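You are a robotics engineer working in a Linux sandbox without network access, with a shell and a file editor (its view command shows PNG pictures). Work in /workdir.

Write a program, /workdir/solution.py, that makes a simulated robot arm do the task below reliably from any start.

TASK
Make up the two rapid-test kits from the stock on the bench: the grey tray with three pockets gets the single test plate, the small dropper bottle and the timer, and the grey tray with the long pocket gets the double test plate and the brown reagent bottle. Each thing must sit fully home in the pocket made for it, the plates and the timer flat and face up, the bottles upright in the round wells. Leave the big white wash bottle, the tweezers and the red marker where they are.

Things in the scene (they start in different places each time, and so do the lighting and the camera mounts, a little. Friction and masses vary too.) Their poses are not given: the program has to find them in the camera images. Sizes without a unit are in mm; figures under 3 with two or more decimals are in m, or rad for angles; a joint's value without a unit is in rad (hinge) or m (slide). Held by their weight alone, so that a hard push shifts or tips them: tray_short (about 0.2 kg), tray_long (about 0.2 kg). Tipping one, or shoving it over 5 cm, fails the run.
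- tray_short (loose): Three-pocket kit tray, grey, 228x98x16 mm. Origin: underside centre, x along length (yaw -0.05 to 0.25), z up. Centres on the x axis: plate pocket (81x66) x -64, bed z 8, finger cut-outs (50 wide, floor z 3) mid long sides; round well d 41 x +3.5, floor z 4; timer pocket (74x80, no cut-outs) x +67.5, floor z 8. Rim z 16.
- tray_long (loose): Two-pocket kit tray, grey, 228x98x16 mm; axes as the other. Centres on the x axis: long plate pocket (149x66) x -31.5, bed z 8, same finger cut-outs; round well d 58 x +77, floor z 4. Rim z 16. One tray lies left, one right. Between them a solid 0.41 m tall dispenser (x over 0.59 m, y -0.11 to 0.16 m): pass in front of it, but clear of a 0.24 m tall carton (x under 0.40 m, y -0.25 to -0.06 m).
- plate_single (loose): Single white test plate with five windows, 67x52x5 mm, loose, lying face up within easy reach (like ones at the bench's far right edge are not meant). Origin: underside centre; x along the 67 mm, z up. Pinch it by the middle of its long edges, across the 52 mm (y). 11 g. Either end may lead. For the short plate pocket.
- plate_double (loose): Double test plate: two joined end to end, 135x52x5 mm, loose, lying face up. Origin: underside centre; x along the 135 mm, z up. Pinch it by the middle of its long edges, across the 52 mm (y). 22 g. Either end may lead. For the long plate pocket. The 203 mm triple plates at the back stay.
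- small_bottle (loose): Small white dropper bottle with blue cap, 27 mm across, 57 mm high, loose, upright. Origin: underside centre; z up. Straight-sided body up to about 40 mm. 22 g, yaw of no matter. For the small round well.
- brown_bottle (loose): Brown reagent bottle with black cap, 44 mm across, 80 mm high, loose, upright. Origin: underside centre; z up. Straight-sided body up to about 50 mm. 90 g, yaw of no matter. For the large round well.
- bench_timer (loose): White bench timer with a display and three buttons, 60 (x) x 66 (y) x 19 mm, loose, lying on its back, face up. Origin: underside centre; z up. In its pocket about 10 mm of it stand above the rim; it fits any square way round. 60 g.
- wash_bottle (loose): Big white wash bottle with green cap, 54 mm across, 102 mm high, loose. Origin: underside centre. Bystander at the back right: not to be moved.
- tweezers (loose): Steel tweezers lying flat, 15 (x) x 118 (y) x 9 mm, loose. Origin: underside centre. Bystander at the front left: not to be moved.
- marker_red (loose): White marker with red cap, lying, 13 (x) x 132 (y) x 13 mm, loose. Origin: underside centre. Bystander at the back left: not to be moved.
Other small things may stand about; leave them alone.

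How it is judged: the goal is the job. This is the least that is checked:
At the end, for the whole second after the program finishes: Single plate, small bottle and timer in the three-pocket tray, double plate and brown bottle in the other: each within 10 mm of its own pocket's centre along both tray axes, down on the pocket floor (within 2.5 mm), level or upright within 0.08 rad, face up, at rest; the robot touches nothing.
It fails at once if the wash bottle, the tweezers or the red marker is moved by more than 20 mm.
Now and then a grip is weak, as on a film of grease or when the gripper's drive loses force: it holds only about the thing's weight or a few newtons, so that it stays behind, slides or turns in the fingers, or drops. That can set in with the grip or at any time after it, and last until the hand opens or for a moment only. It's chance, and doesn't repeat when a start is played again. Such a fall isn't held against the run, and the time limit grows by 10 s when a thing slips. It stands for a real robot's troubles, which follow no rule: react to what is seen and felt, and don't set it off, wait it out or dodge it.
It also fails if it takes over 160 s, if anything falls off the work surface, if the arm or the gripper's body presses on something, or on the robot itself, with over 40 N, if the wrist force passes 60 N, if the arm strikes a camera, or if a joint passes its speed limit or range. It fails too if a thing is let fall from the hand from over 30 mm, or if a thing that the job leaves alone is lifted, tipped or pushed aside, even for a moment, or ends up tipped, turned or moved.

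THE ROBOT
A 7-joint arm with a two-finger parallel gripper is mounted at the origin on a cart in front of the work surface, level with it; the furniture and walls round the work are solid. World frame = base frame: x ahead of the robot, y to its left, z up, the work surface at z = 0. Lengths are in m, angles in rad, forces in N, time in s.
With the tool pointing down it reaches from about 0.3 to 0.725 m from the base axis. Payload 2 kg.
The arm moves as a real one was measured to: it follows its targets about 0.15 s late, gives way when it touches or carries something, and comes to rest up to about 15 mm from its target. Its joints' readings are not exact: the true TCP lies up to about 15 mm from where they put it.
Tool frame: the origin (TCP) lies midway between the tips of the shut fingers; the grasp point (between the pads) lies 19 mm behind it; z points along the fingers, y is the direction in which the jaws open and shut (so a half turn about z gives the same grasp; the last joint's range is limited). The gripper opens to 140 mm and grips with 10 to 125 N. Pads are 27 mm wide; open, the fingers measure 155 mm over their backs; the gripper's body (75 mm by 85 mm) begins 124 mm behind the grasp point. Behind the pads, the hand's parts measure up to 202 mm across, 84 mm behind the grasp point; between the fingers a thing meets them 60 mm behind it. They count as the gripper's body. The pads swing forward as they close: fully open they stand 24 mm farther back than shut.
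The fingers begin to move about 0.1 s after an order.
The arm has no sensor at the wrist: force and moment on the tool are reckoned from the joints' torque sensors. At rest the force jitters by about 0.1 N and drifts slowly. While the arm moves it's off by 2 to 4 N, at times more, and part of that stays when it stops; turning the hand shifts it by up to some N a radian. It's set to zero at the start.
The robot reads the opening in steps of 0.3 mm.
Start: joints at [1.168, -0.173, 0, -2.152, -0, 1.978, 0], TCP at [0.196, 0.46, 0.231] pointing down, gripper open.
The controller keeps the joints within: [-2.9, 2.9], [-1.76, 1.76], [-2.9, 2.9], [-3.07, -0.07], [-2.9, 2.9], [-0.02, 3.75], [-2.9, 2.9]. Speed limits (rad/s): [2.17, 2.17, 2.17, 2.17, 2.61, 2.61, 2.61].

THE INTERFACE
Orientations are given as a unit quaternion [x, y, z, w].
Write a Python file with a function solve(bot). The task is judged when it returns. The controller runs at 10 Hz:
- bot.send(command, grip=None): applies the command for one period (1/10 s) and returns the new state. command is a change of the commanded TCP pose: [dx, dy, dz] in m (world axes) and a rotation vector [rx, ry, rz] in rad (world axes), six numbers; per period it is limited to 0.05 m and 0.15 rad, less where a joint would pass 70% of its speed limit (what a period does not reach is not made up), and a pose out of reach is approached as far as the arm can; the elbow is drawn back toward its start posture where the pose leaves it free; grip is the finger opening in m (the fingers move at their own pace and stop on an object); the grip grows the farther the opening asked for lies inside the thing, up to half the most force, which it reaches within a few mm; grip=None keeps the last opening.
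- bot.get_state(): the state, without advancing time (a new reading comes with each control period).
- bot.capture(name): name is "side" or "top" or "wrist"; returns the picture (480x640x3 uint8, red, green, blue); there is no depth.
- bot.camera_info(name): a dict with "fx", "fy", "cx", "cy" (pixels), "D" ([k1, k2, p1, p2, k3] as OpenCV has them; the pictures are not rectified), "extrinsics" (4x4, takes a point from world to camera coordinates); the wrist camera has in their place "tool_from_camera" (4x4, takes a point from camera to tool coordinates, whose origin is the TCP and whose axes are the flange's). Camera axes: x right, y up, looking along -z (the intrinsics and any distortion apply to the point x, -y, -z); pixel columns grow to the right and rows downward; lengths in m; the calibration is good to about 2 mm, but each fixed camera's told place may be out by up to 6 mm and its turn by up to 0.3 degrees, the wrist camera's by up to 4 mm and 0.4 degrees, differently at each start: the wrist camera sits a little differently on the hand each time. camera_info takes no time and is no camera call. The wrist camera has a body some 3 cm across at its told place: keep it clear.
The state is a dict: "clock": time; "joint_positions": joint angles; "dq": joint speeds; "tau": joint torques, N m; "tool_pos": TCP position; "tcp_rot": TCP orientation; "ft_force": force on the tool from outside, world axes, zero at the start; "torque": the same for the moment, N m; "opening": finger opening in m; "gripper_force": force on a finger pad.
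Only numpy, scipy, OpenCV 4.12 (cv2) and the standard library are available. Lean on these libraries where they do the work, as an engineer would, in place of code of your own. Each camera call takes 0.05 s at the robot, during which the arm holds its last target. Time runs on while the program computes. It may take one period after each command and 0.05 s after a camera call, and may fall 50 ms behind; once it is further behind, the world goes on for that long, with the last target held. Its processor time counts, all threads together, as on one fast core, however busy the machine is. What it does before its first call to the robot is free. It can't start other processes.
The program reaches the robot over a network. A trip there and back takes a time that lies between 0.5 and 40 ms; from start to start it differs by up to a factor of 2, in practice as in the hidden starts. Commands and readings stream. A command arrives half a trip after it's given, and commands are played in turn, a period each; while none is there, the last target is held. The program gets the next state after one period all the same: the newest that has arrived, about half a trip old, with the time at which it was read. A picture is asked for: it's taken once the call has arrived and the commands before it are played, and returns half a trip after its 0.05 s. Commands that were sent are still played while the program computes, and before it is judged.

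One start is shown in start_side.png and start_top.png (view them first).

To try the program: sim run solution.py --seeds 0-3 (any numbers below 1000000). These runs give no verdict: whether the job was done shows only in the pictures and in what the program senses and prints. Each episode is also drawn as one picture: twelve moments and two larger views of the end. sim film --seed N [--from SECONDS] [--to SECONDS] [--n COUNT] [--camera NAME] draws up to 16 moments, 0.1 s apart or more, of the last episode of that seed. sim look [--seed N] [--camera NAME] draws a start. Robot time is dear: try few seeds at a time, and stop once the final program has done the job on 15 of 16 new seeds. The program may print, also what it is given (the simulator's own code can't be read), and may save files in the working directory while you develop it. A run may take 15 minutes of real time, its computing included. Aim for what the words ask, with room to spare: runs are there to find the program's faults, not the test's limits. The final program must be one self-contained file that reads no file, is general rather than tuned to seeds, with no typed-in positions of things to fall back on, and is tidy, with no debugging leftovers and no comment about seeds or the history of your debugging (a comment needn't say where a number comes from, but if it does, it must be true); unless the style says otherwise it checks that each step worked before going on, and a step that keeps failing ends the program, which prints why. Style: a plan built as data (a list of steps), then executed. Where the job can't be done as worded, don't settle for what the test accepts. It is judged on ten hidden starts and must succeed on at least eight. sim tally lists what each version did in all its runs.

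View /workdir/start_side.png

View /workdir/start_top.png

```bash
cd /workdir; ls -la; sim --help; sim run --help; sim look --help; sim film --help; nproc; python3 -c "import cv2,scipy,numpy;print(cv2.__version__,scipy.__version__,numpy.__version__)"; pip list 2>/dev/null
```

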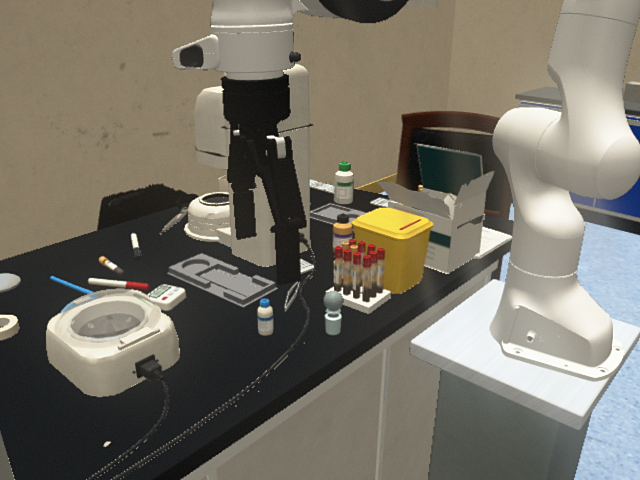

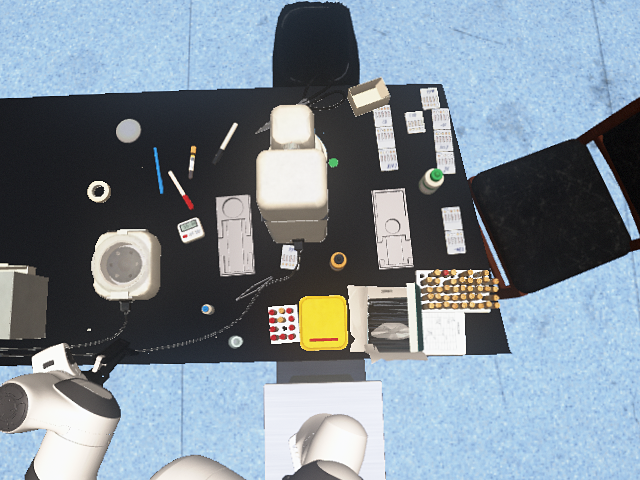

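```text
total 952
drwxr-xr-x  3 agent agent   4096 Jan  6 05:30 .
drwxr-xr-x 23 root  root    4096 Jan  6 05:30 ..
drwxr-xr-x  2 agent agent   4096 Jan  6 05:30 pics
-rw-r--r--  1 agent agent 469473 Jan  1  1970 start_side.png
-rw-r--r--  1 agent agent 488173 Jan  1  1970 start_top.png
usage: sim [-h] {run,look,film,tally} ...

positional arguments:
  {run,look,film,tally}

options:
  -h, --help            show this help message and exit
usage: sim run [-h] [--seeds SEEDS] [--film] program

positional arguments:
  program

options:
  -h, --help     show this help message and exit
  --seeds SEEDS
  --film
usage: sim look [-h] [--seed SEED] [--camera CAMERA]

options:
  -h, --help       show this help message and exit
  --seed SEED
  --camera CAMERA
usage: sim film [-h] [--seed SEED] [--from START] [--to STOP] [--n N]
                [--camera CAMERA]

options:
  -h, --help       show this help message and exit
  --seed SEED
  --from START
  --to STOP
  --n N
  --camera CAMERA
4
4.12.0 1.16.1 2.3.5
```

```bash
cd /workdir; for s in 0 1 2 3 4 5; do sim look --seed $s --camera top; done; sim look --seed 0 --camera wrist; sim look --seed 0; ls -la pics
```

```text
picture: /workdir/pics/look_1.png
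picture: /workdir/pics/look_2.png
picture: /workdir/pics/look_3.png
picture: /workdir/pics/look_4.png
picture: /workdir/pics/look_5.png
picture: /workdir/pics/look_6.png
picture: /workdir/pics/look_7.png
picture: /workdir/pics/look_8.png
total 3728
drwxr-xr-x 2 agent agent   4096 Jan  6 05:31 .
drwxr-xr-x 3 agent agent   4096 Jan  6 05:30 ..
-rw-r--r-- 1 agent agent 495005 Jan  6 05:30 look_1.png
-rw-r--r-- 1 agent agent 497018 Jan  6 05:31 look_2.png
-rw-r--r-- 1 agent agent 494439 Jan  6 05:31 look_3.png
-rw-r--r-- 1 agent agent 495021 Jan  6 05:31 look_4.png
-rw-r--r-- 1 agent agent 492626 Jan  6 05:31 look_5.png
-rw-r--r-- 1 agent agent 494672 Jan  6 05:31 look_6.png
-rw-r--r-- 1 agent agent 355919 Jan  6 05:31 look_7.png
-rw-r--r-- 1 agent agent 472934 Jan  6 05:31 look_8.png
```

```bash
cd /workdir; python3 -c "
import cv2,numpy as np
ims=[cv2.resize(cv2.imread(f'pics/look_{i}.png')[70:370,130:530],None,fx=2,fy=2,interpolation=cv2.INTER_CUBIC) for i in range(1,7)]
cv2.imwrite('pics/m.png',np.vstack([np.hstack(ims[i:i+2]) for i in (0,2,4)]))"
```

View /workdir/pics/m.png

View /workdir/pics/look_7.png

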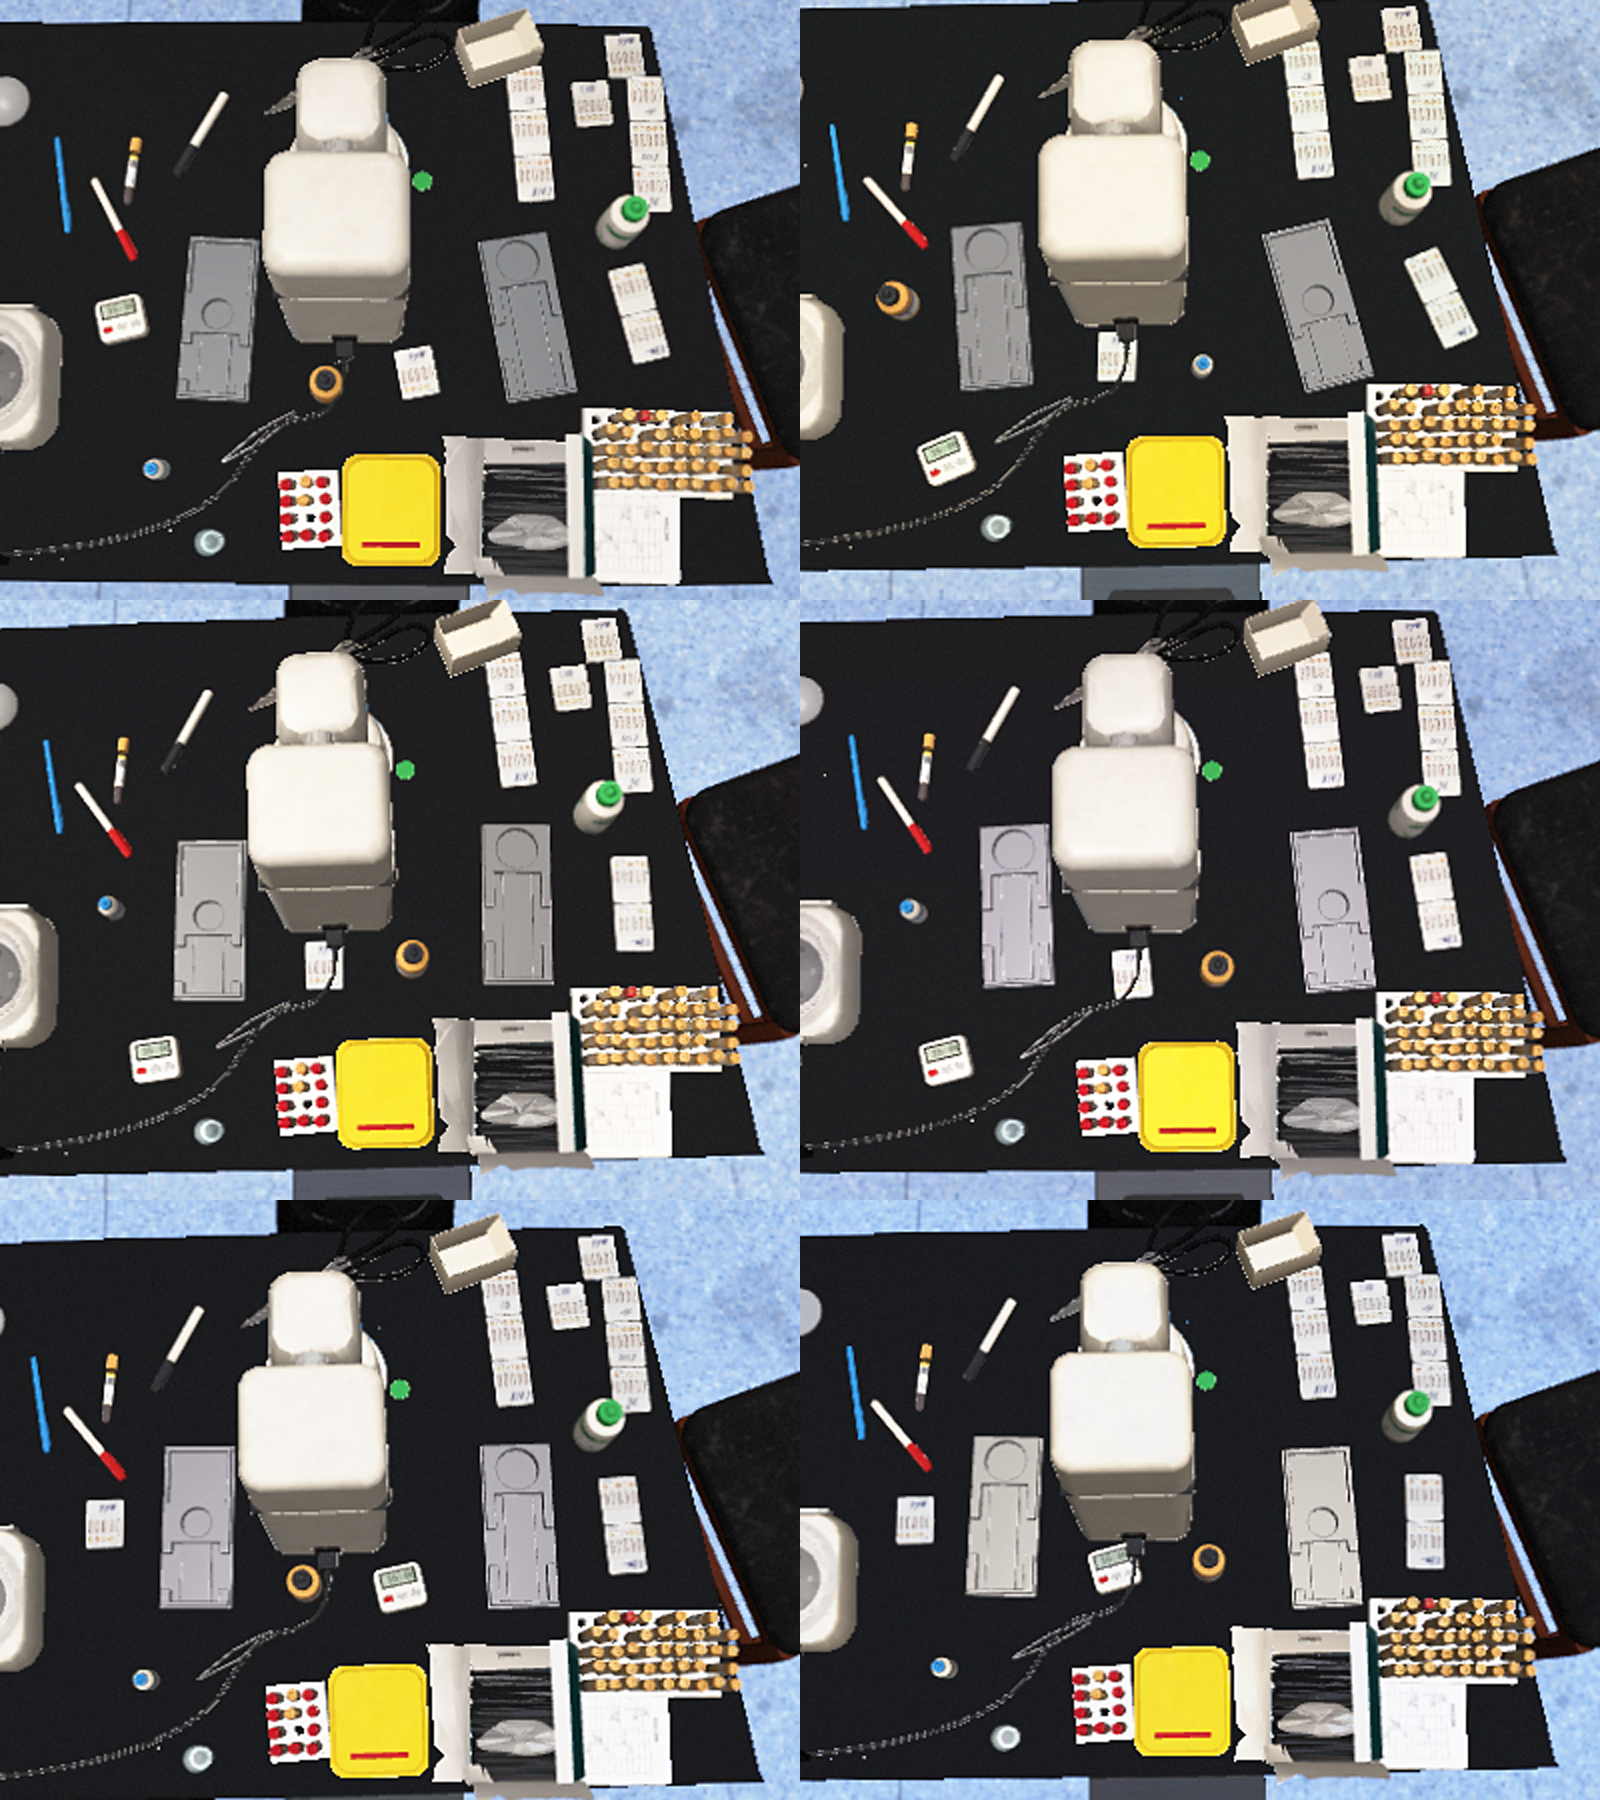

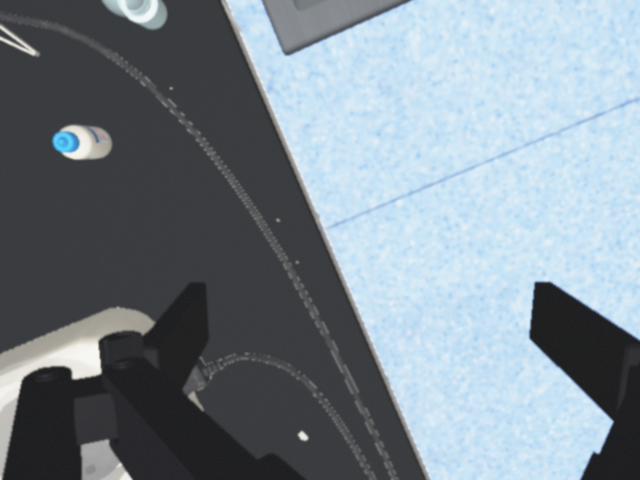

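```bash
cd /workdir; mkdir -p dev data; cat > dev/p0.py <<'E'
import numpy as np, pickle, time, os, sys
def solve(bot):
    np.set_printoptions(precision=4,suppress=True)
    d={}
    for n in ('top','side','wrist'):
        d[n]=(bot.camera_info(n),bot.capture(n)); print(n,d[n][0])
    d['s']=bot.get_state(); print(d['s'])
    print(os.getcwd())
    pickle.dump(d,open('data/p0_%d.pkl'%int(time.time()*10),'wb'))
E
sim run dev/p0.py --seeds 0-1; ls data pics
```

```text
seed 0: ran (1.56 s)
  peaks (forces smoothed over 0.04 s; joint_speed as a share of its limit): {'wrist_N': 0.04, 'joint_speed': 0.0}
  printed:
    top {'fx': 490.35029039767835, 'fy': 490.35029039767835, 'cx': 315.6647798591476, 'cy': 239.75654181507633, 'D': array([-0.0635,  0.    ,  0.    ,  0.    ,  0.    ]), 'extrinsics': array([[ 0.0026, -1.    ,  0.0022,  0.0174],
           [ 0.9865,  0.0029,  0.1638, -0.5363],
           [-0.1638,  0.0017,  0.9865, -1.2627],
           [ 0.    ,  0.    ,  0.    ,  1.    ]])}
    side {'fx': 583.1311275570843, 'fy': 583.1311275570843, 'cx': 318.27959240468493, 'cy': 238.3576521983531, 'D': array([-0.0757,  0.    ,  0.    ,  0.    ,  0.    ]), 'extrinsics': array([[-0.7518, -0.6592, -0.0154,  0.3832],
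           [ 0.242 , -0.2975,  0.9236, -0.1592],
           [-0.6134,  0.6906,  0.3832, -1.0229],
           [ 0.    ,  0.    ,  0.    ,  1.    ]])}
    wrist {'fx': 485.7340051603113, 'fy': 485.7340051603113, 'cx': 321.9725516529882, 'cy': 240.65663594735656, 'D': array([0.0101, 0.    , 0.    , 0.    , 0.    ]), 'tool_from_camera': array([[ 0.0001, -0.9748, -0.2232, -0.0733],
           [-1.    , -0.0002,  0.0002,  0.0192],
           [-0.0002,  0.2232, -0.9748, -0.2249],
           [ 0.    ,  0.    ,  0.    ,  1.    ]])}
    {'clock': 0.2417, 'joint_positions': array([ 1.168 , -0.1743,  0.    , -2.1557, -0.    ,  1.9785, -0.    ]), 'dq': array([ 0.0004,  0.0003, -0.0005,  0.0007,  0.0007, -0.0001, -0.0005]), 'tau': array([ -0.0198, -25.9201,  -0.2144,  24.6595,   0.6492,   2.7786,
             0.0516]), 'tool_pos': array([0.1954, 0.4585, 0.2298]), 'tcp_rot': array([ 0.8343,  0.5514, -0.0012,  0.0008]), 'ft_force': array([-0.0942, -0.159 , -0.0453]), 'torque': array([-0.0318,  0.0246,  0.01  ]), 'gripper_force': 0.0, 'opening': 0.140112}
    /workdir
seed 1: ran (1.52 s)
  peaks (forces smoothed over 0.04 s; joint_speed as a share of its limit): {'wrist_N': 0.04, 'joint_speed': 0.0}
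  printed:
    top {'fx': 490.35029039767835, 'fy': 490.35029039767835, 'cx': 315.6647798591476, 'cy': 239.75654181507633, 'D': array([-0.0635,  0.    ,  0.    ,  0.    ,  0.    ]), 'extrinsics': array([[-0.0191, -0.9998,  0.004 ,  0.0114],
           [ 0.99  , -0.0184,  0.1397, -0.5041],
           [-0.1396,  0.0066,  0.9902, -1.2711],
           [ 0.    ,  0.    ,  0.    ,  1.    ]])}
    side {'fx': 583.1311275570843, 'fy': 583.1311275570843, 'cx': 318.27959240468493, 'cy': 238.3576521983531, 'D': array([-0.0757,  0.    ,  0.    ,  0.    ,  0.    ]), 'extrinsics': array([[-0.7628, -0.6466, -0.0071,  0.3808],
           [ 0.2564, -0.3126,  0.9146, -0.1604],
           [-0.5937,  0.6958,  0.4042, -1.0357],
           [ 0.    ,  0.    ,  0.    ,  1.    ]])}
    wrist {'fx': 485.7340051603113, 'fy': 485.7340051603113, 'cx': 321.9725516529882, 'cy': 240.65663594735656, 'D': array([0.0101, 0.    , 0.    , 0.    , 0.    ]), 'tool_from_camera': array([[ 0.0001, -0.9748, -0.2232, -0.0733],
           [-1.    , -0.0002,  0.0002,  0.0192],
           [-0.0002,  0.2232, -0.9748, -0.2249],
           [ 0.    ,  0.    ,  0.    ,  1.    ]])}
    {'clock': 0.2167, 'joint_positions': array([ 1.168 , -0.1744,  0.    , -2.1557, -0.    ,  1.9784,  0.    ]), 'dq': array([-0.0004, -0.0007,  0.0005, -0.    ,  0.0009, -0.0004, -0.0003]), 'tau': array([ -0.0572, -25.9205,  -0.2557,  24.6265,   0.6419,   2.7407,
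             0.0437]), 'tool_pos': array([0.1954, 0.4586, 0.2298]), 'tcp_rot': array([ 0.8343,  0.5514, -0.0012,  0.0008]), 'ft_force': array([-0.1079, -0.0167,  0.0085]), 'torque': array([0.0039, 0.0157, 0.0178]), 'gripper_force': 0.0, 'opening': 0.140112}
    /workdir
2 run
data:
p0_17992134960.pkl
p0_17992134961.pkl

pics:
look_1.png
look_2.png
look_3.png
look_4.png
look_5.png
look_6.png
look_7.png
look_8.png
m.png
```

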